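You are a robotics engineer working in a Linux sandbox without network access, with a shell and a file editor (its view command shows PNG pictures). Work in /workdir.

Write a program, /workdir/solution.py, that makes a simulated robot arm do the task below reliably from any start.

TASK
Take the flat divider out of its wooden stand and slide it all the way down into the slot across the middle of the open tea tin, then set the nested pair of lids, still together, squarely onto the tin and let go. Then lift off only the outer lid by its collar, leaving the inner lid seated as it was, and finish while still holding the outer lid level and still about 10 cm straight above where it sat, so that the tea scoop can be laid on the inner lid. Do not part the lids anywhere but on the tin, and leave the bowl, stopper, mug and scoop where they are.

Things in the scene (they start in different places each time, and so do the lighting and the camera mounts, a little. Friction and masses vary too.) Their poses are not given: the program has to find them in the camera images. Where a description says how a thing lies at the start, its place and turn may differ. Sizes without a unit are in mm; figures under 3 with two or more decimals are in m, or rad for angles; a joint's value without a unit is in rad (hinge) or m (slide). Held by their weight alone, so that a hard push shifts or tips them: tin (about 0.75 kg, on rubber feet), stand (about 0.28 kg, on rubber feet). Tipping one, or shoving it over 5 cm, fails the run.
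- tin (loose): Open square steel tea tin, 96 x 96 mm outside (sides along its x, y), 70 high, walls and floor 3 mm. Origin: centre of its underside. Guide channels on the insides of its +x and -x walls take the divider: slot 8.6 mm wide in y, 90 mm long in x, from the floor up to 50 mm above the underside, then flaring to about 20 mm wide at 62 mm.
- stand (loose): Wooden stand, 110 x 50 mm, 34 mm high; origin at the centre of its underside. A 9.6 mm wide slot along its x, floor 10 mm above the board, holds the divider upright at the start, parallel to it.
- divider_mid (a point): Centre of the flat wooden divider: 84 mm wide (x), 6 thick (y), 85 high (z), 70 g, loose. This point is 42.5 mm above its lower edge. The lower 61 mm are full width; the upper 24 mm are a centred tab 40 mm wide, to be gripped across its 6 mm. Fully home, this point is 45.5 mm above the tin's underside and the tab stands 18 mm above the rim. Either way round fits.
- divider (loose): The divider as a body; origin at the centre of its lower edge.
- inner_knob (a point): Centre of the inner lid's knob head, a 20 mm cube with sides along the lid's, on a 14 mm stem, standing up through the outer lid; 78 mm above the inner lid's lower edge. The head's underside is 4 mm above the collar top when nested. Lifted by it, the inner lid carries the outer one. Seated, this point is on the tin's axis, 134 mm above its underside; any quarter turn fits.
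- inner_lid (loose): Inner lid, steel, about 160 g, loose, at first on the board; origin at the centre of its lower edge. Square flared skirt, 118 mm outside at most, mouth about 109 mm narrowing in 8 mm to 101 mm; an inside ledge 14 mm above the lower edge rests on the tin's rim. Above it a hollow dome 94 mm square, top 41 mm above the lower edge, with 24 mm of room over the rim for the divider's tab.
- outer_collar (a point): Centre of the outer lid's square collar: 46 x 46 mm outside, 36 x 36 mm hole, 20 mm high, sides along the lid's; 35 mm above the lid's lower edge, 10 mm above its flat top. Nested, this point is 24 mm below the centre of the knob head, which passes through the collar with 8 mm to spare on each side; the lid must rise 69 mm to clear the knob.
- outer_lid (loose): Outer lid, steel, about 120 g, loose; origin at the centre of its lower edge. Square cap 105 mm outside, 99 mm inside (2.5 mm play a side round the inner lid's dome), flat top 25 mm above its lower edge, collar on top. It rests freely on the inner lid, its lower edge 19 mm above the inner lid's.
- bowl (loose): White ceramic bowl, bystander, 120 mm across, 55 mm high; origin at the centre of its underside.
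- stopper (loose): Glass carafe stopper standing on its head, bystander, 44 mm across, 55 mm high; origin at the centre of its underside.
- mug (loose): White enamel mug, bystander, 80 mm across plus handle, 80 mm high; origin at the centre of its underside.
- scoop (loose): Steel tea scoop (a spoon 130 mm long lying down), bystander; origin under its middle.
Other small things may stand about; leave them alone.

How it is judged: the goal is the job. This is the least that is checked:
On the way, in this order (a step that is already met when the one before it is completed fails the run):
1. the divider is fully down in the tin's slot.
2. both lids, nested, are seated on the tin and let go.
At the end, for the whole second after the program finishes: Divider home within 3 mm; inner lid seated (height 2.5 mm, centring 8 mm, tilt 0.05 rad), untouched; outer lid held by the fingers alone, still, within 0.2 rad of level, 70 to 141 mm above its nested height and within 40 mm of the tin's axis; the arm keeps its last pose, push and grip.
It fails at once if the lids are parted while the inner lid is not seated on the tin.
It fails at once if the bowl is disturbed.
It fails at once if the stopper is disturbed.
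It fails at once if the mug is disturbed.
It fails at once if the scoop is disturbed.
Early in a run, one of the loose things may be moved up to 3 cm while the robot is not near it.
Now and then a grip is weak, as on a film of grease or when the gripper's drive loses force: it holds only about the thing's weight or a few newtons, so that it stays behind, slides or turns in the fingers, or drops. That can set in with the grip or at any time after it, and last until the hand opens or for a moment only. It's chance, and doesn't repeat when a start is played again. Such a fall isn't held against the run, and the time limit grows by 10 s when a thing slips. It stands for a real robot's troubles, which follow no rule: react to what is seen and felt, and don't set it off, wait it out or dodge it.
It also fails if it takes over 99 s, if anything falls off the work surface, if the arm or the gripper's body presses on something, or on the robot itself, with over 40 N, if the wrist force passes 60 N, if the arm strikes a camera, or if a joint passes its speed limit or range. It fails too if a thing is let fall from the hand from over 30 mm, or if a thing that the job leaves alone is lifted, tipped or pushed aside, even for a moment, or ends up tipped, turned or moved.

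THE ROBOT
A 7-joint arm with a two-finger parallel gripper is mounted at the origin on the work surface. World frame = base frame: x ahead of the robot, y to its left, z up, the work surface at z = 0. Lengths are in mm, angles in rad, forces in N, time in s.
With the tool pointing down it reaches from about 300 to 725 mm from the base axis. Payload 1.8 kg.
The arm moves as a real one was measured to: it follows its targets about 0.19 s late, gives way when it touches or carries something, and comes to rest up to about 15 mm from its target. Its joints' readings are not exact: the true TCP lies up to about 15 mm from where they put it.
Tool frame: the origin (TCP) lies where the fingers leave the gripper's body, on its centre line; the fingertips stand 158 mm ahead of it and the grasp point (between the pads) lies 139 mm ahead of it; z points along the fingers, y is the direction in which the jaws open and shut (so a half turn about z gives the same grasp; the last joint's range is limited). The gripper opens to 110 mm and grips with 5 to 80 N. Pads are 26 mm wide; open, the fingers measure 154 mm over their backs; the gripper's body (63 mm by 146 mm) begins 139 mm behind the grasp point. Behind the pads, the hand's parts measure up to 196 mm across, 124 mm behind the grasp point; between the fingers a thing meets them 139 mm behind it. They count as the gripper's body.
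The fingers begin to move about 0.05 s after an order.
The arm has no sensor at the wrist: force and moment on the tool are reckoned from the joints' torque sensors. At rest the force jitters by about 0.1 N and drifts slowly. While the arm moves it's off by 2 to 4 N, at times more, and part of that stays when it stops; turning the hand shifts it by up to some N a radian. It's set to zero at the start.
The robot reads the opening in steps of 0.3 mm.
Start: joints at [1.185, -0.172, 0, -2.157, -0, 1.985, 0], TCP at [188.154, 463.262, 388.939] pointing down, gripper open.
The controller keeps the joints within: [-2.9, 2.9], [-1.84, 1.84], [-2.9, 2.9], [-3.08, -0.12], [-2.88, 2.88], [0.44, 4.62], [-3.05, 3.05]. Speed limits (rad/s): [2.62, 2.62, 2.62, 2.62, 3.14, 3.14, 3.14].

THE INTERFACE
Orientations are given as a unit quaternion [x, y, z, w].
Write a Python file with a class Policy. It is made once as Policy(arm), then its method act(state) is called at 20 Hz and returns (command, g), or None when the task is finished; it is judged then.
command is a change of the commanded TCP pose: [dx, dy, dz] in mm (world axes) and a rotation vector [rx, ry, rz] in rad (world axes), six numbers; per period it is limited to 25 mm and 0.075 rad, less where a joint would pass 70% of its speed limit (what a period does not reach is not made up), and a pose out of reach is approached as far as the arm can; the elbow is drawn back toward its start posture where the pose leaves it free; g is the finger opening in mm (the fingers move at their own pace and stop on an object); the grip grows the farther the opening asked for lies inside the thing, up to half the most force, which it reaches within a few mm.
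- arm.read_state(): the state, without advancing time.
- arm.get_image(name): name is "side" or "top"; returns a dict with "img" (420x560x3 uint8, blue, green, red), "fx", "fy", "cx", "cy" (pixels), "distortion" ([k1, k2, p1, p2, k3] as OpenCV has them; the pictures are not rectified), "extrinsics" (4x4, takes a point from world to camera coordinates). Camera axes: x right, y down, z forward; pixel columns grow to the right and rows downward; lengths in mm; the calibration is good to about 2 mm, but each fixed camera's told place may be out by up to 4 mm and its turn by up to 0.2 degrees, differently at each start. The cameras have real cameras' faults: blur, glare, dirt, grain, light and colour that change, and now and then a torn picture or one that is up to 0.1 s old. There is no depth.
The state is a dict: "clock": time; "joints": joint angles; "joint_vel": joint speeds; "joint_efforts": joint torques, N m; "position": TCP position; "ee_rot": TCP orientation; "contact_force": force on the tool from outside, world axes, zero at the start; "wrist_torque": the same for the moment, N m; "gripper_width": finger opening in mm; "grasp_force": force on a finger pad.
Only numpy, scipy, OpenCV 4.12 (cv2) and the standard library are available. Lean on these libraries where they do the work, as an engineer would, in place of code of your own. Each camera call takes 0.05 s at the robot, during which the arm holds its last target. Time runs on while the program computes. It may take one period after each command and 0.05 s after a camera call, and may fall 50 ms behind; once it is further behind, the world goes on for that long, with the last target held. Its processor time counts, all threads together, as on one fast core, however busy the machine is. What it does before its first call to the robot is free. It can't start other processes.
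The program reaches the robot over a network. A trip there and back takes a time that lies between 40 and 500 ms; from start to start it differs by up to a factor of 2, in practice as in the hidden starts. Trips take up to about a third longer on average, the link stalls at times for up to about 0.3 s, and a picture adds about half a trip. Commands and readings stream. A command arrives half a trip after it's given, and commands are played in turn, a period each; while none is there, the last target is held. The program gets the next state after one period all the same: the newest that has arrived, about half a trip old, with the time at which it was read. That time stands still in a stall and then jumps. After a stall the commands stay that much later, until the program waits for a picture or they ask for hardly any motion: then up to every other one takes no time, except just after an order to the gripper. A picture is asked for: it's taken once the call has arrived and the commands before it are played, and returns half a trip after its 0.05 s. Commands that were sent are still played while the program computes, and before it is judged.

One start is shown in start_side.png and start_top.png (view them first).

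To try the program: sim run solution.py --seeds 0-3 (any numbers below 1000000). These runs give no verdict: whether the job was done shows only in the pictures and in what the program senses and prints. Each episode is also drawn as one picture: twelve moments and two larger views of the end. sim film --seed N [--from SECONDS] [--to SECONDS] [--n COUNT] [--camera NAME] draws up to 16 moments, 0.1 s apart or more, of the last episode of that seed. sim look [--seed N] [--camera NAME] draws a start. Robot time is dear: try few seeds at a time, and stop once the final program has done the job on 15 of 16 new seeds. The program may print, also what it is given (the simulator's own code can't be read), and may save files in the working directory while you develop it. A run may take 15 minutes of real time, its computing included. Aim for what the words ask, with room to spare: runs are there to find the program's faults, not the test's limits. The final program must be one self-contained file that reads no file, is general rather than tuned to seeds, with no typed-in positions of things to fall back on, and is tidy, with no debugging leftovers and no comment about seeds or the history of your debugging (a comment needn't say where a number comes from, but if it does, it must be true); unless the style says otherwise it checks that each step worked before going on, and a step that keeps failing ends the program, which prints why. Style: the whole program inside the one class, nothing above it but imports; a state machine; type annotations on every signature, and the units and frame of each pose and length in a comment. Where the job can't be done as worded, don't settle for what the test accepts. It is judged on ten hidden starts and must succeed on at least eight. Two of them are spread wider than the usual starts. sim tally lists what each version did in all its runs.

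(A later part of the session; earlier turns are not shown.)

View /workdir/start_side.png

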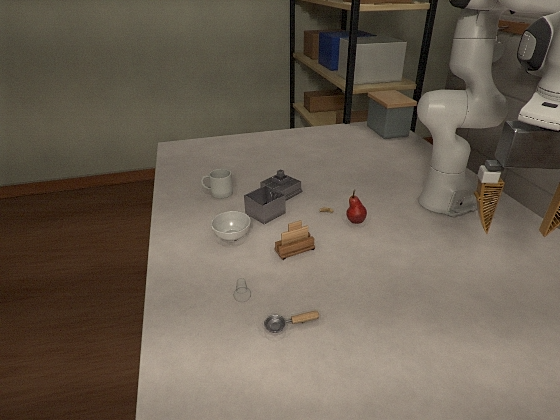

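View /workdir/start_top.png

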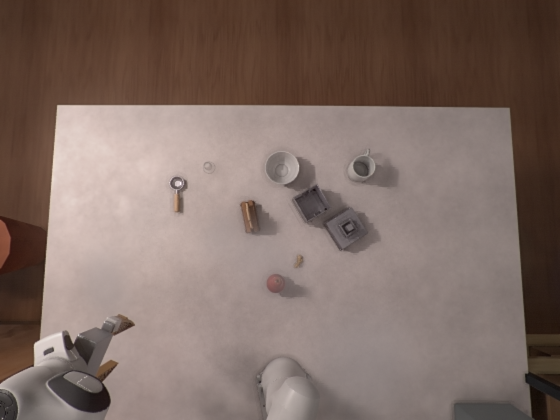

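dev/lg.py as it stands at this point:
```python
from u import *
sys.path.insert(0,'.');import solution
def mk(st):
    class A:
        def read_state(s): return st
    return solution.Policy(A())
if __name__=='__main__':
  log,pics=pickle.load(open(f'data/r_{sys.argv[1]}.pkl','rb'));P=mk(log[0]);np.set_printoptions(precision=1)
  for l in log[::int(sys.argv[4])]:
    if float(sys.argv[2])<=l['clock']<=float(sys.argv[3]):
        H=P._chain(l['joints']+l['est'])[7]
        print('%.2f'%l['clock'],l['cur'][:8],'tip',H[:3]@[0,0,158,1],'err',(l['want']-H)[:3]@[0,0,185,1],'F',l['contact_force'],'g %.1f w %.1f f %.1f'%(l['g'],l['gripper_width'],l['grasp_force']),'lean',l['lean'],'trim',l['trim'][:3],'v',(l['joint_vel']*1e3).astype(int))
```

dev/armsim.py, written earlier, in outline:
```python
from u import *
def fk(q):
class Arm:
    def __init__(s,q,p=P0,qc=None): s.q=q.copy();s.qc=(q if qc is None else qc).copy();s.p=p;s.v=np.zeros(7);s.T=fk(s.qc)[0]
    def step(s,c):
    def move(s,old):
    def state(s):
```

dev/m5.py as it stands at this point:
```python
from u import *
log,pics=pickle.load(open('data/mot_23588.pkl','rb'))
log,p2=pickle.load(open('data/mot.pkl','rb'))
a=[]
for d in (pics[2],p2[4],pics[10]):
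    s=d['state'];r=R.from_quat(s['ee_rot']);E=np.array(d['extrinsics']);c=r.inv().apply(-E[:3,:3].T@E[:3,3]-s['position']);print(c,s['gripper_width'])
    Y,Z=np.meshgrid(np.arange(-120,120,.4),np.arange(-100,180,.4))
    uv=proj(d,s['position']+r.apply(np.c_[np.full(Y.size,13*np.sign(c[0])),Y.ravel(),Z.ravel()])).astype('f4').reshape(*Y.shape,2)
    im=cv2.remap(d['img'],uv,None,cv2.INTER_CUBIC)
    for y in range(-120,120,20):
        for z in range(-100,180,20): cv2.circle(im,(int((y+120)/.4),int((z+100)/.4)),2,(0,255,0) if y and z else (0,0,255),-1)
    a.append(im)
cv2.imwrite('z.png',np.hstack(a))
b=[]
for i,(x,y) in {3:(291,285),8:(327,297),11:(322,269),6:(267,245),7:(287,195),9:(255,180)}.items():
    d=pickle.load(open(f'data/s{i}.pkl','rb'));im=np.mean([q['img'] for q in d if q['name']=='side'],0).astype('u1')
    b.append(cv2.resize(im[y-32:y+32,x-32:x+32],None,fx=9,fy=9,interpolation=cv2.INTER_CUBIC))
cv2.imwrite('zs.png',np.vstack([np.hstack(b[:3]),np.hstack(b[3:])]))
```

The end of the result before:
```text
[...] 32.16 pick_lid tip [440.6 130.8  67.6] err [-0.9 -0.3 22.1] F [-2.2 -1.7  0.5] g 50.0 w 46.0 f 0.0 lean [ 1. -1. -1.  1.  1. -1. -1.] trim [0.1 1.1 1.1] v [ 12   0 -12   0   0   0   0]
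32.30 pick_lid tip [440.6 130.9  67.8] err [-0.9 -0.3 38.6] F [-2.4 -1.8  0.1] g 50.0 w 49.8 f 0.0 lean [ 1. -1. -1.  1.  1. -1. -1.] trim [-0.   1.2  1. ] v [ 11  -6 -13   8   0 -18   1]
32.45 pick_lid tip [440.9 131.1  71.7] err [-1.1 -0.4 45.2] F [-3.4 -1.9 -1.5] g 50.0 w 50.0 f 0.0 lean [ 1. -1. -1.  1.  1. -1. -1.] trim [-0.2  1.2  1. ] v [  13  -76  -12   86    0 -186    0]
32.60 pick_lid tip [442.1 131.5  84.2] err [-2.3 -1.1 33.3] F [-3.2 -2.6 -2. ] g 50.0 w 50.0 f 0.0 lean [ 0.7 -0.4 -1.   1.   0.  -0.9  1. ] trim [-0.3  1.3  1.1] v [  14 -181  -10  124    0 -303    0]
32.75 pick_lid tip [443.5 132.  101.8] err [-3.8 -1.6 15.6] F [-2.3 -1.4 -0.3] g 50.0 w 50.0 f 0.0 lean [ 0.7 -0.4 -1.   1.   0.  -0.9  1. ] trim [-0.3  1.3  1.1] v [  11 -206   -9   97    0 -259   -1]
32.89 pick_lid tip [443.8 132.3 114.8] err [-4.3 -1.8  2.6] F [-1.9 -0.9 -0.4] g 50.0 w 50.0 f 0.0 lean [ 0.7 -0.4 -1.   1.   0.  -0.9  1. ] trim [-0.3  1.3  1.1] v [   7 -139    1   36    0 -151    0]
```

```bash
cd /workdir; python3 dev/lg.py 25639 36 58 1 | awk '{print}' | grep -v 'f 0.0' | sed 's/lean.*//' ; python3 dev/lg.py 23588 29 50 4 | sed 's/ v .*//'
```

```text
37.29 pick_lid tip [439.7 130.3  67.7] err [-0.1  0.2 -0.2] F [-1.9 -1.8 -0.3] g 5.0 w 17.7 f 23.7 
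37.34 pick_lid tip [439.7 130.3  67.7] err [-0.1  0.2 -0.2] F [-2.2 -1.2 -0.4] g 5.0 w 16.6 f 40.0 
37.39 pick_lid tip [439.7 130.3  67.7] err [-0.1  0.2 -0.2] F [-2.1 -1.4 -0.3] g 5.0 w 16.6 f 40.0 
37.43 pick_lid tip [439.7 130.3  67.7] err [-0.1  0.2 -0.2] F [-2.2 -1.3 -0.4] g 5.0 w 16.6 f 40.0 
37.49 pick_lid tip [439.7 130.3  67.7] err [-0.1  0.2 -0.2] F [-2.2 -1.5 -0.4] g 5.0 w 16.6 f 40.0 
37.53 pick_lid tip [439.7 130.3  67.7] err [-0.1  0.2 -0.2] F [-2.2 -1.4 -0.4] g 5.0 w 16.6 f 40.0 
37.58 pick_lid tip [439.7 130.3  67.7] err [-0.1  0.2 -0.2] F [-2.1 -1.4 -0.3] g 5.0 w 16.6 f 40.0 
37.59 pick_lid tip [439.7 130.3  67.7] err [-0.1  0.2 -0.2] F [-2.1 -1.5 -0.4] g 20.8 w 16.6 f 40.0 
37.59 pick_lid tip [439.7 130.3  67.7] err [-0.1  0.2 -0.2] F [-2.1 -1.5 -0.4] g 24.9 w 16.6 f 40.0 
37.59 pick_lid tip [439.7 130.3  67.7] err [-0.1  0.2 -0.2] F [-2.1 -1.5 -0.4] g 29.1 w 16.6 f 40.0 
37.59 pick_lid tip [439.7 130.3  67.7] err [-0.1  0.2 -0.2] F [-2.1 -1.5 -0.4] g 33.3 w 16.6 f 40.0 
37.84 pick_lid tip [439.7 130.3  67.7] err [-0.1  0.2 -0.2] F [-2.1 -1.5 -0.4] g 37.5 w 16.6 f 40.0 
37.88 pick_lid tip [439.7 130.3  67.7] err [-0.1  0.2 -0.2] F [-2.  -1.4 -0.4] g 41.6 w 16.6 f 40.0 
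37.93 pick_lid tip [439.7 130.3  67.7] err [-0.1  0.2 -0.2] F [-2.1 -1.4 -0.3] g 45.8 w 16.6 f 40.0 
37.98 pick_lid tip [439.7 130.3  67.7] err [-0.1  0.2 -0.2] F [-2.1 -1.4 -0.2] g 50.0 w 16.6 f 40.0 
38.04 pick_lid tip [439.7 130.3  67.7] err [-0.1  0.2  0.6] F [-2.  -1.4 -0.5] g 50.0 w 18.8 f 9.2 
44.27 pick_lid tip [440.7 130.7  67.6] err [-1.  -0.3 -0.1] F [-3.  -2.8 -0.1] g 5.0 w 20.1 f 0.7 
44.33 pick_lid tip [440.7 130.6  67.6] err [-1.  -0.2 -0.1] F [-2.8 -1.5 -0.9] g 5.0 w 16.6 f 40.0 
44.38 pick_lid tip [440.7 130.6  67.6] err [-1.  -0.2 -0.1] F [-2.9 -1.5 -0.8] g 5.0 w 16.6 f 40.0 
44.43 pick_lid tip [440.7 130.6  67.6] err [-1.  -0.2 -0.1] F [-2.9 -1.5 -0.9] g 5.0 w 16.6 f 40.0 
44.48 pick_lid tip [440.7 130.6  67.6] err [-1.  -0.2 -0.1] F [-2.9 -1.4 -0.8] g 5.0 w 16.6 f 40.0 
44.52 pick_lid tip [440.7 130.6  67.6] err [-1.  -0.2 -0.1] F [-2.8 -1.7 -0.8] g 20.8 w 16.6 f 40.0 
44.58 pick_lid tip [440.7 130.6  67.6] err [-1.  -0.2 -0.1] F [-3.  -1.6 -0.8] g 24.9 w 16.6 f 40.0 
44.62 pick_lid tip [440.7 130.6  67.6] err [-1.  -0.2 -0.1] F [-3.  -1.5 -0.8] g 29.1 w 16.6 f 40.0 
44.67 pick_lid tip [440.7 130.6  67.6] err [-1.  -0.2 -0.1] F [-2.9 -1.5 -0.9] g 33.3 w 16.6 f 40.0 
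44.73 pick_lid tip [440.7 130.6  67.6] err [-1.  -0.2 -0.1] F [-2.8 -1.4 -0.8] g 37.5 w 16.6 f 40.0 
44.77 pick_lid tip [440.7 130.6  67.6] err [-1.  -0.2 -0.1] F [-2.8 -1.5 -0.7] g 41.6 w 16.6 f 40.0 
44.83 pick_lid tip [440.7 130.6  67.6] err [-1.  -0.2 -0.1] F [-2.8 -1.6 -0.8] g 45.8 w 16.6 f 40.0 
44.88 pick_lid tip [440.7 130.6  67.6] err [-1.  -0.2 -0.1] F [-2.9 -1.7 -0.7] g 50.0 w 16.6 f 40.0 
44.93 pick_lid tip [440.7 130.6  67.6] err [-1.  -0.2  0.7] F [-3.  -1.6 -0.9] g 50.0 w 16.6 f 40.0 
44.98 pick_lid tip [440.7 130.6  67.6] err [-1.  -0.2  3.1] F [-2.8 -1.4 -0.9] g 50.0 w 19.3 f 6.8 
50.17 pick_lid tip [439.7 130.9  67.3] err [ 0.1 -0.5  0.2] F [-1.4 -1.4 -0.7] g 5.0 w 16.9 f 40.2 
50.23 pick_lid tip [439.7 130.9  67.3] err [ 0.1 -0.5  0.2] F [-1.1 -1.5 -0.6] g 5.0 w 16.6 f 40.0 
50.27 pick_lid tip [439.7 130.9  67.3] err [ 0.1 -0.5  0.2] F [-1.3 -1.5 -0.7] g 5.0 w 16.6 f 40.0 
50.32 pick_lid tip [439.7 130.9  67.3] err [ 0.1 -0.5  0.2] F [-1.2 -1.4 -0.7] g 5.0 w 16.6 f 40.0 
50.36 pick_lid tip [439.7 130.9  67.3] err [ 0.1 -0.5  0.2] F [-1.4 -1.4 -0.7] g 5.0 w 16.6 f 40.0 
50.42 pick_lid tip [439.7 130.9  67.3] err [ 0.1 -0.5  0.2] F [-1.3 -1.4 -0.7] g 5.0 w 16.6 f 40.0 
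50.48 pick_lid tip [439.7 130.9  67.3] err [ 0.1 -0.5  0.2] F [-1.2 -1.5 -0.7] g 5.0 w 16.6 f 40.0 
50.52 pick_lid tip [439.7 130.9  67.3] err [ 0.1 -0.5  0.2] F [-1.2 -1.4 -0.7] g 20.8 w 16.6 f 40.0 
50.58 pick_lid tip [439.6 130.9  67.3] err [ 0.1 -0.5  0.2] F [-1.4 -1.3 -0.6] g 24.9 w 16.6 f 40.0 
50.62 pick_lid tip [439.6 130.9  67.3] err [ 0.1 -0.5  0.2] F [-1.1 -1.3 -0.7] g 29.1 w 16.6 f 40.0 
50.67 pick_lid tip [439.6 130.9  67.3] err [ 0.1 -0.5  0.2] F [-1.2 -1.5 -0.8] g 33.3 w 16.6 f 40.0 
50.73 pick_lid tip [439.6 130.9  67.3] err [ 0.1 -0.5  0.2] F [-1.2 -1.6 -0.6] g 37.5 w 16.6 f 40.0 
50.77 pick_lid tip [439.7 130.9  67.3] err [ 0.1 -0.5  0.2] F [-1.3 -1.5 -0.7] g 41.6 w 16.6 f 40.0 
50.83 pick_lid tip [439.6 130.9  67.3] err [ 0.1 -0.5  0.2] F [-1.1 -1.5 -0.8] g 45.8 w 18.5 f 11.8 
56.07 pick_lid tip [439.8 130.2  67.3] err [-0.1  0.   0.2] F [-2.8 -1.1  0.6] g 5.0 w 20.9 f 0.6 
56.12 pick_lid tip [439.9 130.3  67.3] err [-0.2  0.   0.1] F [-2.8 -1.4  0.8] g 5.0 w 17.1 f 39.6 
56.17 pick_lid tip [439.9 130.3  67.3] err [-0.2  0.   0.1] F [-3.  -1.6  0.9] g 5.0 w 16.6 f 40.0 
56.23 pick_lid tip [439.9 130.3  67.3] err [-0.2  0.   0.1] F [-2.9 -1.3  0.9] g 5.0 w 16.6 f 40.0 
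56.27 pick_lid tip [439.9 130.3  67.3] err [-0.2  0.   0.1] F [-3.1 -1.5  0.9] g 5.0 w 16.6 f 40.0 
56.33 pick_lid tip [439.9 130.3  67.3] err [-0.2  0.   0.1] F [-3.  -1.5  0.8] g 5.0 w 16.6 f 40.0 
56.38 pick_lid tip [439.9 130.3  67.4] err [-0.2  0.   0.1] F [-2.9 -1.4  0.7] g 5.0 w 16.6 f 40.0 
56.42 pick_lid tip [439.9 130.3  67.3] err [-0.2  0.   0.1] F [-2.9 -1.4  0.9] g 5.0 w 16.6 f 40.0 
56.47 pick_lid tip [439.9 130.3  67.3] err [-0.2  0.   0.1] F [-3.  -1.4  0.7] g 20.8 w 16.6 f 40.0 
56.52 pick_lid tip [439.9 130.3  67.3] err [-0.2  0.   0.1] F [-3.  -1.4  0.8] g 24.9 w 16.6 f 40.0 
56.57 pick_lid tip [439.9 130.3  67.4] err [-0.2  0.   0.1] F [-3.  -1.5  0.9] g 29.1 w 16.6 f 40.0 
56.62 pick_lid tip [439.9 130.3  67.3] err [-0.2  0.   0.1] F [-3.  -1.5  0.8] g 33.3 w 16.6 f 40.0 
56.67 pick_lid tip [439.9 130.3  67.3] err [-0.2  0.   0.1] F [-2.8 -1.4  0.7] g 37.5 w 16.6 f 40.0 
56.72 pick_lid tip [439.9 130.3  67.3] err [-0.2  0.   0.1] F [-3.  -1.4  0.8] g 41.6 w 16.6 f 40.0 
56.77 pick_lid tip [439.9 130.3  67.3] err [-0.2  0.   0.1] F [-2.9 -1.4  0.7] g 45.8 w 18.5 f 11.8 
29.13 pick_lid tip [468.   10.9 114.3] err [ -1.7   3.3 -34.9] F [-1.  -3.  -0.6] g 50.0 w 50.0 f 0.0 lean [-0.1  1.   1.  -1.  -1.   1.   1. ] trim [ 0.1 -0.4  1.3]
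29.32 pick_lid tip [467.3  11.9 102.4] err [ -1.    2.3 -33.3] F [-1.6 -2.7 -0.2] g 50.0 w 50.0 f 0.0 lean [-0.1  1.   1.  -1.  -1.   1.   1. ] trim [ 0.1 -0.3  1.3]
29.52 pick_lid tip [466.4  12.1  85.2] err [ -0.1   2.  -17.6] F [ 0.7 -2.3 -0.2] g 50.0 w 50.0 f 0.0 lean [ 0.3  1.   0.7 -1.   1.   1.  -1. ] trim [ 0.1 -0.2  1.4]
29.73 pick_lid tip [466.   12.3  72. ] err [ 0.4  1.7 -4.4] F [ 1.  -1.9  0. ] g 50.0 w 50.0 f 0.0 lean [ 0.7  1.   0.3 -1.   1.   1.  -1. ] trim [ 0.2 -0.1  1.2]
29.93 pick_lid tip [466.1  12.9  67.9] err [ 0.4  1.  -0.4] F [ 0.8 -1.8  0.7] g 50.0 w 50.0 f 0.0 lean [ 1.   1.  -0.1 -1.   1.   1.  -1. ] trim [0.2 0.  1.2]
30.13 pick_lid tip [466.4  13.2  68. ] err [ 0.   0.6 -0.4] F [ 0.5 -2.1  0.9] g 45.8 w 50.0 f 0.0 lean [ 1.   1.  -0.4 -1.   1.   1.  -1. ] trim [0.2 0.2 1.2]
30.32 pick_lid tip [466.5  13.6  68. ] err [-0.1  0.2 -0.5] F [ 0.7 -2.3  0.7] g 28.9 w 50.0 f 0.0 lean [ 1.   1.  -0.4 -1.   1.   1.  -1. ] trim [0.2 0.2 1.2]
30.53 pick_lid tip [466.6  13.7  68.1] err [-0.1  0.2 -0.5] F [ 0.5 -2.4  0.5] g 12.0 w 39.7 f 0.0 lean [ 1.   1.  -0.4 -1.   1.   1.  -1. ] trim [0.2 0.2 1.2]
30.73 pick_lid tip [466.6  13.6  68.1] err [-0.1  0.3 -0.5] F [ 0.4 -2.   0.5] g 5.0 w 23.1 f 0.1 lean [ 1.   1.  -0.4 -1.   1.   1.  -1. ] trim [0.2 0.2 1.2]
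30.93 pick_lid tip [466.6  13.4  68.1] err [-0.2  0.4 -0.5] F [ 0.3 -2.2  0.6] g 5.0 w 17.7 f 40.0 lean [ 1.   1.  -0.4 -1.   1.   1.  -1. ] trim [0.2 0.2 1.2]
31.13 pick_lid tip [466.6  13.4  68.1] err [-0.2  0.4 -0.5] F [ 0.4 -2.2  0.6] g 5.0 w 17.7 f 40.0 lean [ 1.   1.  -0.4 -1.   1.   1.  -1. ] trim [0.2 0.2 1.2]
31.33 seat_lid tip [466.6  13.4  68.1] err [-0.   0.  13.5] F [ 0.4 -2.2  0.3] g 5.0 w 17.7 f 40.0 lean [ 1. -1. -1.  1.  1. -1. -1.] trim [0.2 0.2 1.2]
31.53 seat_lid tip [466.6  13.3  68.1] err [-0.   0.1 45.7] F [ 0.5 -1.5 -0.3] g 5.0 w 17.7 f 40.0 lean [ 1. -1. -1.  1.  1. -1. -1.] trim [0.2 0.2 1.2]
31.73 seat_lid tip [465.4  12.2  72.4] err [ 1.5  1.1 79.9] F [ 0.5 -2.1 -5.1] g 5.0 w 17.7 f 40.0 lean [ 1. -1. -1.  1.  1. -1. -1.] trim [0.2 0.2 1.2]
31.93 seat_lid tip [467.2  11.5  97. ] err [-0.2  1.9 87.5] F [ 0.7 -2.2 -7.3] g 5.0 w 17.7 f 40.0 lean [ 1. -1. -1.  1.  1. -1. -1.] trim [0.2 0.2 1.2]
32.13 seat_lid tip [469.8  11.6 137.9] err [-2.9  1.8 60.1] F [ 0.5 -2.8 -5.1] g 5.0 w 17.7 f 40.0 lean [ 1. -1. -1.  1.  1. -1. -1.] trim [0.2 0.2 1.2]
32.33 seat_lid tip [469.7  11.7 176. ] err [ 10.6 -17.7  22. ] F [-1.1 -3.1 -5.9] g 5.0 w 17.7 f 40.0 lean [-1.  1. -1.  1. -1. -1. -1.] trim [0.2 0.2 1.2]
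32.53 seat_lid tip [468.8  11.6 195.7] err [ 42.6 -62.1   2.3] F [-2.1 -2.6 -4.4] g 5.0 w 17.7 f 40.0 lean [-1.  1. -1.  1. -1. -1. -1.] trim [0.1 0.2 1.3]
32.73 seat_lid tip [474.2   1.7 196.8] err [  71.9 -102.     1.1] F [-2.6  0.6 -3.8] g 5.0 w 17.7 f 40.0 lean [-1.  1. -1.  1. -1. -1. -1.] trim [0.1 0.2 1.3]
32.93 seat_lid tip [498.3 -35.1 198. ] err [ 71.9 -99.8  -0. ] F [-0.4 -0.3 -3.5] g 5.0 w 17.7 f 40.0 lean [-1.  1. -1.  1. -1. -1. -1.] trim [0.1 0.2 1.3]
33.13 seat_lid tip [532.4 -88.6 198.6] err [ 41.2 -51.5  -6.6] F [-0.7 -1.  -3. ] g 5.0 w 17.7 f 40.0 lean [-1.   1.  -1.  -1.  -0.3  1.  -1. ] trim [0.1 0.2 1.3]
33.33 seat_lid tip [ 559.9 -132.2  195.6] err [ 13.9  -7.6 -26. ] F [ 0.9 -2.7 -3.9] g 5.0 w 17.7 f 40.0 lean [-1.  1. -1. -1.  1.  1. -1.] trim [0.1 0.2 1.3]
33.53 seat_lid tip [ 569.4 -145.1  186.5] err [  4.5   5.4 -18.6] F [-0.3 -3.2 -4. ] g 5.0 w 17.7 f 40.0 lean [-1.  1. -1. -1.  1.  1. -1.] trim [0.1 0.2 1.3]
33.73 seat_lid tip [ 571.4 -141.5  171.2] err [ 2.7  1.6 -3.2] F [-0.1 -1.4 -4.6] g 5.0 w 17.7 f 40.0 lean [-1.  1. -1. -1.  1.  1. -1.] trim [0.1 0.2 1.3]
34.27 seat_lid tip [ 571.9 -141.2  161.6] err [2.3 1.  6. ] F [ 0.3 -1.2 -4.1] g 5.0 w 17.7 f 40.0 lean [-1.   1.  -0.9 -1.   0.   1.  -0.9] trim [0.1 0.3 1.4]
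34.48 seat_lid tip [ 571.9 -141.1  161.6] err [ 2.2  1.  -3.6] F [ 0.1 -1.1 -4.3] g 5.0 w 17.7 f 40.0 lean [-0.2  1.  -0.3 -1.  -1.   1.   0.9] trim [0.2 0.6 1.9]
34.68 seat_lid tip [ 572.3 -140.5  161.6] err [  1.9   0.6 -14.9] F [-0.1 -1.5 -4.4] g 5.0 w 17.7 f 40.0 lean [ 0.8  1.   0.2 -1.  -1.   1.   1. ] trim [0.3 0.9 2.2]
34.87 seat_lid tip [ 573.3 -138.6  158.7] err [  0.8  -1.3 -14.1] F [ 0.2 -2.  -3.7] g 5.0 w 17.7 f 40.0 lean [ 1.   1.   0.7 -1.  -1.   1.   1. ] trim [0.3 1.  2.2]
35.08 seat_lid tip [ 572.9 -136.5  147.5] err [ 1.2 -3.2 -2.8] F [-0.1 -1.8 -4.3] g 5.0 w 17.7 f 40.0 lean [ 0.9  1.   1.  -1.  -1.   1.   1. ] trim [0.3 0.8 2.1]
35.28 seat_lid tip [ 572.8 -135.2  140.3] err [ 1.4 -4.4  4.4] F [-0.3 -2.  -4. ] g 5.0 w 17.7 f 40.0 lean [ 0.4  1.   1.  -1.  -1.   1.   1. ] trim [0.3 0.4 2.4]
35.48 seat_lid tip [ 573.6 -135.6  140.2] err [ 0.6 -4.   4.4] F [-0.4 -2.  -3.5] g 5.0 w 17.7 f 40.0 lean [-0.  -1.   1.  -0.1 -1.   1.  -0.1] trim [ 0.3 -0.1  2.9]
35.67 seat_lid tip [ 573.8 -136.5  140.3] err [ 0.4 -3.2  4.3] F [-0.3 -1.6 -3.6] g 5.0 w 17.7 f 40.0 lean [-0.4 -1.   1.   0.9 -1.   0.8 -0.9] trim [ 0.3 -0.4  3.4]
35.88 seat_lid tip [ 573.9 -137.4  140.4] err [ 0.2 -2.2  4.3] F [ 0.2 -1.6 -3.7] g 5.0 w 17.7 f 40.0 lean [-0.8 -1.   1.   1.  -1.   0.4 -1. ] trim [ 0.2 -0.7  3.8]
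36.08 seat_lid tip [ 574.  -138.2  140.6] err [ 0.1 -1.5  4.1] F [ 0.2 -1.3 -4.2] g 5.0 w 17.7 f 40.0 lean [-1. -1.  1.  1. -1. -1. -1.] trim [ 0.2 -0.8  4.3]
36.28 seat_lid tip [ 574.8 -138.9  141.4] err [-0.7 -0.8  3.2] F [-0.7 -1.3 -4.4] g 5.0 w 17.7 f 40.0 lean [-1. -1.  1.  1. -1. -1. -1.] trim [ 0.1 -0.8  4.7]
36.48 seat_lid tip [ 575.7 -139.3  142.3] err [-1.7 -0.3  2.3] F [-0.9 -0.9 -4.5] g 5.0 w 17.7 f 40.0 lean [-1.  -1.   1.   1.  -1.  -1.  -0.6] trim [ 0.  -0.8  5.1]
36.68 seat_lid tip [ 575.9 -139.4  142.7] err [-2.  -0.2  1.9] F [-0.6 -1.1 -4.7] g 5.0 w 17.7 f 40.0 lean [-1.  -1.   1.   0.9 -1.  -1.  -0. ] trim [-0.2 -0.8  5.3]
36.88 seat_lid tip [ 575.9 -139.5  142.8] err [-1.9 -0.2  1.8] F [-0.6 -1.2 -4.7] g 5.0 w 17.7 f 40.0 lean [-1.  -1.   1.  -0.3 -1.  -1.   0.8] trim [-0.4 -0.7  5.5]
37.08 seat_lid tip [ 575.8 -139.5  142.8] err [-1.8 -0.1  1.8] F [-0.6 -1.1 -4.8] g 5.0 w 17.7 f 40.0 lean [-1. -1.  1. -1. -1. -1.  1.] trim [-0.6 -0.7  5.7]
37.28 seat_lid tip [ 575.8 -139.6  142.9] err [-1.8 -0.   1.7] F [-0.5 -1.1 -4.7] g 5.0 w 17.7 f 40.0 lean [-1. -1.  1. -1. -1. -1.  1.] trim [-0.7 -0.6  5.9]
37.48 seat_lid tip [ 576.  -139.7  143.4] err [-2.   0.1 -3.2] F [-0.2 -1.2 -4.5] g 5.0 w 17.7 f 40.0 lean [-1.  1.  1. -1. -1.  1.  1.] trim [-0.9 -0.6  6.1]
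37.67 seat_lid tip [ 575.9 -139.8  143.6] err [-2.   0.3 -7.8] F [ 0.  -1.2 -4.7] g 5.0 w 17.7 f 40.0 lean [-1.  1.  1. -1. -1.  1.  1.] trim [-1.1 -0.5  6.1]
37.88 seat_lid tip [ 574.1 -139.7  141.6] err [  0.    0.1 -10.1] F [ 0.3 -1.6 -3.8] g 5.0 w 17.7 f 40.0 lean [-1.  1.  1. -1. -1.  1.  1.] trim [-1.2 -0.5  6.2]
38.08 seat_lid tip [ 572.4 -139.4  137.9] err [  1.6  -0.2 -10.9] F [-0.1 -1.5 -2.9] g 5.0 w 17.7 f 40.0 lean [-1.   1.   1.  -1.  -0.8  1.   1. ] trim [-1.2 -0.5  6.2]
38.27 seat_lid tip [ 571.8 -139.2  134.3] err [  2.3  -0.4 -11.7] F [-0.1 -2.8 -2.9] g 5.0 w 17.7 f 40.0 lean [-1.   1.   1.  -1.  -0.6  1.   0.9] trim [-1.2 -0.5  6.2]
38.48 seat_lid tip [ 572.1 -139.5  130.1] err [  2.   -0.  -10.8] F [ 0.3 -3.6 -2.4] g 5.0 w 17.7 f 40.0 lean [-1.   1.   1.  -1.  -0.4  1.   0.8] trim [-1.2 -0.5  6.2]
38.68 seat_lid tip [ 571.8 -139.9  125.7] err [ 2.2  0.3 -6.4] F [ 0.5 -2.8 -2.5] g 5.0 w 17.7 f 40.0 lean [-1.   1.   1.  -1.  -0.4  1.   0.8] trim [-1.2 -0.5  6.2]
38.88 seat_lid tip [ 572.3 -140.4  125.1] err [ 1.7  0.8 -5.8] F [-0.  -2.6 -0.1] g 5.0 w 17.7 f 40.0 lean [-1.   1.   1.  -1.  -0.4  1.   0.8] trim [-1.2 -0.5  6.2]
39.08 seat_lid tip [ 572.3 -140.4  125.1] err [-0. -0.  0.] F [-0.1 -2.6 -0.3] g 5.0 w 17.7 f 40.0 lean [0. 0. 0. 0. 0. 0. 0.] trim [-1.2 -0.5  6.2]
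39.28 seat_lid tip [ 572.3 -140.4  125.1] err [ 0. -0.  0.] F [-0.1 -2.4 -0.4] g 24.5 w 17.7 f 40.0 lean [0. 0. 0. 0. 0. 0. 0.] trim [-1.2 -0.5  6.2]
39.48 seat_lid tip [ 572.3 -140.5  125.2] err [-0.   0.1 -0. ] F [ 0.4 -1.9 -1.5] g 38.0 w 17.7 f 40.0 lean [0. 0. 0. 0. 0. 0. 0.] trim [-1.2 -0.5  6.2]
39.68 seat_lid tip [ 572.7 -140.7  126.3] err [-0.5  0.4 -1.2] F [ 0.2 -2.1 -0.3] g 51.6 w 29.4 f 0.0 lean [0. 0. 0. 0. 0. 0. 0.] trim [-1.2 -0.5  6.2]
39.88 seat_lid tip [ 573.2 -140.9  127.6] err [-1.   0.6 -2.5] F [-0.2 -2.3 -0.7] g 65.2 w 43.0 f 0.0 lean [0. 0. 0. 0. 0. 0. 0.] trim [-1.2 -0.5  6.2]
40.08 seat_lid tip [ 573.2 -140.9  127.7] err [-1.   0.5 -2.6] F [-0.1 -2.3 -0.8] g 72.0 w 56.6 f 0.0 lean [0. 0. 0. 0. 0. 0. 0.] trim [-1.2 -0.5  6.2]
40.27 seat_lid tip [ 573.2 -140.8  127.7] err [-1.   0.4 -2.6] F [-0.2 -2.4 -0.9] g 72.0 w 69.4 f 0.0 lean [0. 0. 0. 0. 0. 0. 0.] trim [-1.2 -0.5  6.2]
40.48 seat_lid tip [ 573.2 -140.8  127.7] err [-1.   0.4 -2.6] F [-0.3 -2.6 -0.8] g 72.0 w 72.1 f 0.0 lean [0. 0. 0. 0. 0. 0. 0.] trim [-1.2 -0.5  6.2]
41.02 lift_out tip [ 573.4 -140.5  127.6] err [-1.1  0.2 -3.4] F [-0.3 -2.5 -0.6] g 72.0 w 72.1 f 0.0 lean [-0.8  1.  -0.1 -0.6  1.   1.  -1. ] trim [-1.2 -0.5  6.1]
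41.23 lift_out tip [ 573.4 -140.5  127.6] err [ -1.5  -0.9 -16.4] F [-0.2 -2.5 -0.7] g 72.0 w 72.1 f 0.0 lean [-1.  1. -1. -1.  1.  1. -1.] trim [-1.2 -0.4  5.8]
41.42 lift_out tip [ 573.3 -140.9  127.6] err [ -1.6  -1.1 -22.7] F [ 0.1 -2.  -0.9] g 72.0 w 72.1 f 0.0 lean [-1.   1.  -0.9 -1.   0.8  1.  -1. ] trim [-1.2 -0.4  5.5]
41.62 lift_out tip [ 572.  -143.8  124.5] err [ -0.4   1.6 -19.6] F [ 0.3 -0.8  0.9] g 72.0 w 72.1 f 0.0 lean [-1.   1.  -0.3 -1.   1.   1.  -1. ] trim [-1.1  0.   5.2]
41.83 lift_out tip [ 569.6 -147.6  113.2] err [ 2.   4.9 -8.3] F [-0.2 -2.1  0.5] g 72.0 w 72.1 f 0.0 lean [-1.  1.  1. -1.  1.  1. -1.] trim [-0.8  0.5  4.9]
42.02 lift_out tip [ 569.7 -147.1  109.3] err [ 2.   4.4 -4.4] F [-0.5 -2.9  0.6] g 72.0 w 72.1 f 0.0 lean [-0.3  1.   1.   0.4  1.   1.  -0.6] trim [-0.5  1.   4.5]
42.23 lift_out tip [ 570.6 -144.9  109.4] err [ 1.1  2.2 -4.5] F [-0.7 -4.  -0.4] g 72.0 w 72.1 f 0.0 lean [ 0.1  1.   1.   1.   1.   1.  -0.2] trim [-0.3  1.2  4. ]
42.42 lift_out tip [ 570.8 -143.8  109.4] err [ 0.8  1.1 -4.5] F [-0.5 -3.4 -0.9] g 72.0 w 72.1 f 0.0 lean [0.1 1.  1.  1.  1.  1.  0.3] trim [-0.1  1.3  3.5]
42.62 lift_out tip [ 571.1 -142.9  109.4] err [ 0.6  0.2 -4.5] F [-0.5 -3.3 -1.1] g 72.0 w 72.1 f 0.0 lean [0.1 1.  1.  1.  1.  1.  0.9] trim [0.  1.3 3.1]
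42.83 lift_out tip [ 571.1 -142.7  109.2] err [ 0.6 -0.1 -4.3] F [-0.4 -3.3 -0.8] g 72.0 w 72.1 f 0.0 lean [0. 1. 1. 1. 1. 1. 1.] trim [0.1 1.2 2.6]
43.02 lift_out tip [ 570.9 -142.6  108.7] err [ 0.8 -0.1 -3.8] F [-0.4 -3.4 -1.1] g 72.0 w 72.1 f 0.0 lean [-0.  1.  1.  1.  1.  1.  1.] trim [0.2 1.1 2.1]
43.22 lift_out tip [ 570.7 -142.4  108.1] err [ 1.  -0.3 -3.2] F [-0.3 -3.1 -0.5] g 72.0 w 72.1 f 0.0 lean [-0.3  1.   1.   1.   1.   1.   1. ] trim [0.4 1.1 1.7]
43.42 lift_out tip [ 570.6 -142.4  107.6] err [ 1.2 -0.4 -2.7] F [-0.4 -3.1 -0.5] g 72.0 w 72.1 f 0.0 lean [-0.6  1.   1.   1.   1.   1.   0.4] trim [0.5 1.  1.3]
43.62 lift_out tip [ 570.6 -142.4  107.2] err [ 1.2 -0.4 -2.3] F [-0.4 -2.9 -0.2] g 72.0 w 72.1 f 0.0 lean [-0.9  1.   1.   1.   1.   1.  -0.5] trim [0.6 0.9 1. ]
43.83 lift_out tip [ 570.6 -142.5  106.9] err [ 1.2 -0.3 -2. ] F [-0.8 -2.9 -0.4] g 72.0 w 72.1 f 0.0 lean [-1.  1.  1.  1.  1.  1. -1.] trim [0.8 0.8 0.8]
44.02 lift_out tip [ 570.5 -143.   106.6] err [ 1.3  0.2 -1.7] F [-0.6 -2.3 -0.3] g 59.3 w 72.1 f 0.0 lean [-1.  1.  1.  1.  1.  1. -1.] trim [0.8 0.8 0.7]
44.23 lift_out tip [ 570.6 -143.4  106.3] err [ 1.2  0.6 -1.4] F [-0.8 -2.  -0.4] g 42.3 w 69.4 f 0.0 lean [-1.  1.  1.  1.  1.  1. -1.] trim [0.8 0.8 0.7]
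44.42 lift_out tip [ 570.7 -143.4  106.2] err [ 1.1  0.6 -1.3] F [-0.9 -1.9 -0.3] g 31.0 w 53.0 f 0.0 lean [-1.  1.  1.  1.  1.  1. -1.] trim [0.8 0.8 0.7]
44.61 lift_out tip [ 570.9 -143.   106.2] err [ 0.9  0.1 -1.3] F [-1.2 -2.  -0.3] g 31.0 w 43.8 f 39.9 lean [-1.  1.  1.  1.  1.  1. -1.] trim [0.8 0.8 0.7]
44.83 lift_out tip [ 570.9 -142.9  106.2] err [ 0.9  0.1 -1.3] F [-1.2 -2.1 -0.3] g 31.0 w 43.8 f 39.9 lean [-1.  1.  1.  1.  1.  1. -1.] trim [0.8 0.8 0.7]
45.02 lift_out tip [ 570.9 -142.9  106.2] err [-0. -0.  1.] F [-1.3 -2.  -0.3] g 31.0 w 43.8 f 39.9 lean [-1.  -0.4  1.   1.   0.9 -1.  -0.9] trim [0.8 0.8 0.7]
45.23 lift_out tip [ 570.9 -143.   106.2] err [-0.  0.  5.] F [-1.3 -1.9 -0.7] g 31.0 w 43.8 f 39.9 lean [-1.  -1.   0.9  1.   0.7 -1.  -0.6] trim [0.8 0.8 0.7]
45.41 lift_out tip [ 571.1 -143.2  106.4] err [-0.2  0.3 10.6] F [-1.2 -1.6 -1.9] g 31.0 w 43.8 f 39.9 lean [-1.  -1.   0.8  1.   0.4 -1.  -0.1] trim [0.8 0.8 0.7]
45.62 lift_out tip [ 571.8 -143.2  108.4] err [-0.9  0.3 15.1] F [-1.3 -1.3 -3.4] g 31.0 w 43.8 f 39.9 lean [-1.  -1.   0.7  1.   0.  -1.   0.4] trim [0.7 0.8 0.7]
45.83 lift_out tip [ 573.  -143.2  112.4] err [-2.   0.3 16.8] F [-1.1 -0.8 -3.7] g 31.0 w 43.8 f 39.9 lean [-1.  -1.   0.7  1.  -0.3 -1.   0.8] trim [0.5 0.9 0.7]
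46.02 lift_out tip [ 573.3 -143.2  118.3] err [-2.3  0.2 14.9] F [-0.9 -1.9 -4.4] g 31.0 w 43.8 f 39.9 lean [-1.  -1.   0.6  1.  -0.5 -1.   1. ] trim [0.2 0.9 0.7]
46.23 lift_out tip [ 573.3 -143.   125.1] err [-2.3  0.   9.4] F [-0.9 -2.4 -4.4] g 31.0 w 43.8 f 39.9 lean [-1.  -1.   0.6  1.  -0.8 -1.   1. ] trim [-0.1  1.   0.7]
46.42 lift_out tip [ 573.4 -143.   130. ] err [-2.5 -0.  10.7] F [-0.2 -2.3 -4.1] g 31.0 w 43.8 f 39.9 lean [-1.  -1.   0.5  1.  -1.  -1.   1. ] trim [-0.4  1.   0.7]
46.62 lift_out tip [ 573.3 -142.9  132.1] err [-2.4 -0.1 20.8] F [ 0.1 -2.5 -4.3] g 31.0 w 43.8 f 39.9 lean [-1.  -1.   0.4  1.  -1.  -1.   1. ] trim [-0.7  1.   0.7]
46.83 lift_out tip [ 572.8 -142.7  135.6] err [-1.9 -0.3 32.6] F [ 0.5 -2.7 -4.7] g 31.0 w 43.8 f 39.9 lean [-1.  -1.   0.2  1.  -1.  -1.   1. ] trim [-0.9  1.   0.8]
47.01 lift_out tip [ 572.9 -142.5  145.2] err [-1.9 -0.5 38.7] F [ 0.2 -1.9 -4. ] g 31.0 w 43.8 f 39.9 lean [-1. -1.  0.  1. -1. -1.  1.] trim [-1.2  1.   0.8]
47.22 lift_out tip [ 573.  -142.2  161.7] err [-2.1 -0.8 35.4] F [ 0.4 -2.  -4.6] g 31.0 w 43.8 f 39.9 lean [-1.  -1.  -0.1  1.  -1.  -1.   1. ] trim [-1.4  1.   0.7]
47.42 lift_out tip [ 572.8 -141.9  179.1] err [-1.9 -1.1 26. ] F [-0.3 -1.7 -4.1] g 31.0 w 43.8 f 39.9 lean [-1.  -1.  -0.2  1.  -1.  -1.   1. ] trim [-1.6  0.9  0.6]
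47.62 lift_out tip [ 572.4 -141.8  193.3] err [-1.6 -1.2 12.9] F [-0.3 -2.8 -4. ] g 31.0 w 43.8 f 39.9 lean [-1.  -1.  -0.3  1.  -1.  -1.   1. ] trim [-1.7  0.9  0.7]
47.83 lift_out tip [ 572.2 -141.9  202.5] err [-1.3 -1.1  3.8] F [ 0.2 -2.5 -3.5] g 31.0 w 43.8 f 39.9 lean [-1.  -1.  -0.3  1.  -1.  -1.   1. ] trim [-1.7  0.9  0.7]
48.37 lift_out tip [ 571.6 -141.9  204.8] err [-0.8 -1.   1.4] F [ 0.6 -2.  -3.9] g 31.0 w 43.8 f 39.9 lean [-1.  -1.  -0.3  1.  -1.  -1.   1. ] trim [-1.7  0.9  0.7]
49.23 lift_out tip [ 571.6 -141.9  204.8] err [-0.8 -1.   1.4] F [ 0.6 -1.9 -3.8] g 31.0 w 43.8 f 39.9 lean [-1.  -1.  -0.3  1.  -1.  -1.   1. ] trim [-1.7  0.9  0.7]
```

```bash
cd /workdir; cat > dev/f3.py <<'E'
from armsim import *
import glob
W={None:0,'divider':.69,'lids':2.75,'outer':1.18}
for f in sorted(glob.glob('data/r_*.pkl')):
  log,_=pickle.load(open(f,'rb'));best=None
  for lag in range(3,10):
    T=[];V=[];G=[];Js=[];D=[]
    for i in range(10,len(log)):
        l=log[i];c=log[i-lag];Tq,J=fk(l['joints']);J=J*S[:,None]
        if abs(l['clock']-c['clock']-lag*.05)>.03:continue
        e=np.r_[(c['sent']-Tq)[:3,3]*1e-3,R.from_matrix(c['sent'][:3,:3]@Tq[:3,:3].T).as_rotvec()];v=l['joint_vel']
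        if abs(v).max()>.12 or abs(v-log[i-2]['joint_vel']).max()>.03: continue
        N=np.eye(7)-np.linalg.pinv(J)@J;n=N@(Q0-l['joints'])
        if np.linalg.norm(n)>.1:D.append(n@v/(n@n))
        T.append(J.T@(np.array([400]*3+[15]*3)*e-np.array([37]*3+[2]*3)*(J@v))+Kq*(np.linalg.pinv(J)@e)-Dq*v-J[2]*W[l['held']]);V.append(v)
    T=np.array(T);V=np.array(V)
    sp=sum(np.subtract(*np.percentile(T[m[:,j],j],[80,20])) for m in (V>.006,V<-.006) for j in (1,3,5) if m[:,j].any())
    if best is None or sp<best[0]:best=(sp,lag,T,V,D)
  sp,lag,T,V,D=best;print(f,lag,'drift',np.percentile(D,[20,50,80]))
  for nm,m in (('+',V>.006),('-',V<-.006),('0',abs(V)<.003)):
        print(nm,' '.join('%s%d'%(np.percentile(T[m[:,j],j],[5,95] if nm=='0' else [20,50,80]),m[:,j].sum()) for j in range(7) if m[:,j].any()))
E
python3 dev/f3.py
```

```text
data/r_23588.pkl 7 drift [-0.03 -0.01  0.  ]
+ [0.42 0.53 0.61]43 [-0.36 -0.17 -0.04]73 [-0.6  -0.36  0.47]204 [1.11 1.28 1.42]37 [0.59 0.67 0.91]31 [0.78 0.81 0.83]105 [0.31 0.32 0.34]21
- [-0.09 -0.02  0.12]191 [-2.3  -2.08 -1.9 ]27 [0.28 0.51 0.57]51 [-0.25 -0.09  0.02]82 [-0.73 -0.69 -0.68]34 [-0.58 -0.53 -0.48]30 [-0.38 -0.37 -0.36]19
0 [-0.4   0.36]155 [-2.32  1.04]296 [-0.18  0.72]124 [-1.03  1.67]304 [-0.74  1.01]310 [-0.56  0.96]278 [-0.43  0.34]332
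data/r_25639.pkl 8 drift [-0.    0.    0.02]
+ [0.22 0.42 0.53]136 [0.5  0.59 1.18]53 [-0.98 -0.54 -0.43]68 [1.34 1.43 1.55]17 [0.86 0.88 1.  ]12 [0.8  0.91 0.96]77 [0.22 0.22 0.26]24
- [0.04 0.17 0.3 ]68 [-2.31 -2.25 -2.23]9 [0.27 0.44 0.83]150 [-1.02 -0.62 -0.54]53 [-0.53 -0.51 -0.25]72 [-0.58 -0.46 -0.37]4 [-0.45 -0.43 -0.41]12
0 [-0.25  0.46]223 [-2.29 -0.28]389 [-0.05  0.62]217 [-0.18  1.69]380 [-0.73  0.9 ]369 [-0.16  1.  ]368 [-0.45  0.33]416
```

```bash
cd /workdir; cat > dev/f4.py <<'E'
from armsim import *
import glob
from scipy.optimize import least_squares
W={None:0,'divider':.69,'lids':2.75,'outer':1.18}
A=[];D=[]
for k,f in enumerate(['data/mot_23588.pkl']+sorted(glob.glob('data/r_*.pkl'))):
  log,_=pickle.load(open(f,'rb'))
  if k==0:
    log=log[:-65]
    for l in log: l['sent']=pose(l['cp'],l['cr']);l['held']=None
  best=None
  for lag in range(3,10):
    rows=[]
    for i in range(10,len(log)):
        l=log[i];c=log[i-lag]
        if abs(l['clock']-c['clock']-lag*.05)>.03:continue
        v=l['joint_vel']
        if abs(v).max()>.15 or abs(v-log[i-2]['joint_vel']).max()>.03: continue
        Tq,J=fk(l['joints']);J=J*S[:,None]
        e=np.r_[(c['sent']-Tq)[:3,3]*1e-3,R.from_matrix(c['sent'][:3,:3]@Tq[:3,:3].T).as_rotvec()]
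        if lag==3 and abs(l['joints'][2])>.05:D.append((l['joints'][2],v[2]))
        rows.append(np.r_[J.T@(np.array([400]*3+[15]*3)*e-np.array([37]*3+[2]*3)*(J@v))+Kq*(np.linalg.pinv(J)@e)-Dq*v-J[2]*W[l['held']],v,l['joint_efforts'],J[2],k])
    r=np.array(rows);T=r[:,:7];V=r[:,7:14]
    sp=sum(np.subtract(*np.percentile(T[m[:,j],j],[80,20])) for m in (V>.006,V<-.006) for j in (1,3,5) if m[:,j].any())
    if best is None or sp<best[0]:best=(sp,lag,r)
  A.append(best[2]);print(f,best[1],end='; ')
A=np.concatenate(A);D=np.array(D);print('\ndrift',np.percentile(D[:,1]/D[:,0],[20,50,80]))
for j in (1,3,4,5,6):
    m=abs(A[:,7+j])>.006;a=A[m];s=np.sign(a[:,7+j]);X=np.c_[s,s*abs(a[:,14+j]),a[:,21+j],np.ones(len(a)),a[:,7+j]]
    for cols in ([0,3],[0,1,3],[0,1,2],[0,1,2,3,4]):
        o=least_squares(lambda p:X[:,cols]@p-a[:,j],np.zeros(len(cols)),loss='soft_l1',f_scale=.1);print(j+1,cols,o.x.round(3).tolist(),np.median(abs(o.fun)).round(3),np.percentile(abs(a[:,14+j]),[5,95]))
E
python3 dev/f4.py
```

```text
data/mot_23588.pkl 5; data/r_23588.pkl 7; data/r_25639.pkl 8; 
drift [-0.31 -0.27 -0.11]
2 [0, 3] [0.995, -0.76] 0.27 [23.36 44.13]
2 [0, 1, 3] [1.342, -0.011, -0.771] 0.262 [23.36 44.13]
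2 [0, 1, 2] [1.088, -0.003, 1.531] 0.212 [23.36 44.13]
2 [0, 1, 2, 3, 4] [1.153, 0.0, 3.398, 0.992, -5.125] 0.143 [23.36 44.13]
4 [0, 3] [0.925, 0.704] 0.162 [22.35 27.56]
4 [0, 1, 3] [0.781, 0.006, 0.695] 0.161 [22.35 27.56]
4 [0, 1, 2] [0.598, 0.013, 1.546] 0.153 [22.35 27.56]
4 [0, 1, 2, 3, 4] [0.55, 0.015, 1.368, 0.076, -0.339] 0.148 [22.35 27.56]
5 [0, 3] [0.792, 0.259] 0.224 [0.02 1.86]
5 [0, 1, 3] [1.035, -0.294, 0.449] 0.203 [0.02 1.86]
5 [0, 1, 2] [0.476, 0.366, -3.508] 0.241 [0.02 1.86]
5 [0, 1, 2, 3, 4] [1.147, -0.514, 17.882, 0.645, 3.125] 0.151 [0.02 1.86]
6 [0, 3] [0.729, 0.096] 0.056 [2.29 3.87]
6 [0, 1, 3] [0.722, 0.002, 0.095] 0.056 [2.29 3.87]
6 [0, 1, 2] [0.729, -0.001, 1.095] 0.055 [2.29 3.87]
6 [0, 1, 2, 3, 4] [0.628, 0.024, 4.496, -0.313, 0.477] 0.054 [2.29 3.87]
7 [0, 3] [0.451, -0.282] 0.082 [0.27 0.56]
7 [0, 1, 3] [0.905, -1.137, -0.351] 0.098 [0.27 0.56]
7 [0, 1, 2] [-0.58, 2.401, 0.0] 0.205 [0.27 0.56]
7 [0, 1, 2, 3, 4] [1.108, -1.889, -21.756, -0.43, 2.182] 0.126 [0.27 0.56]
```

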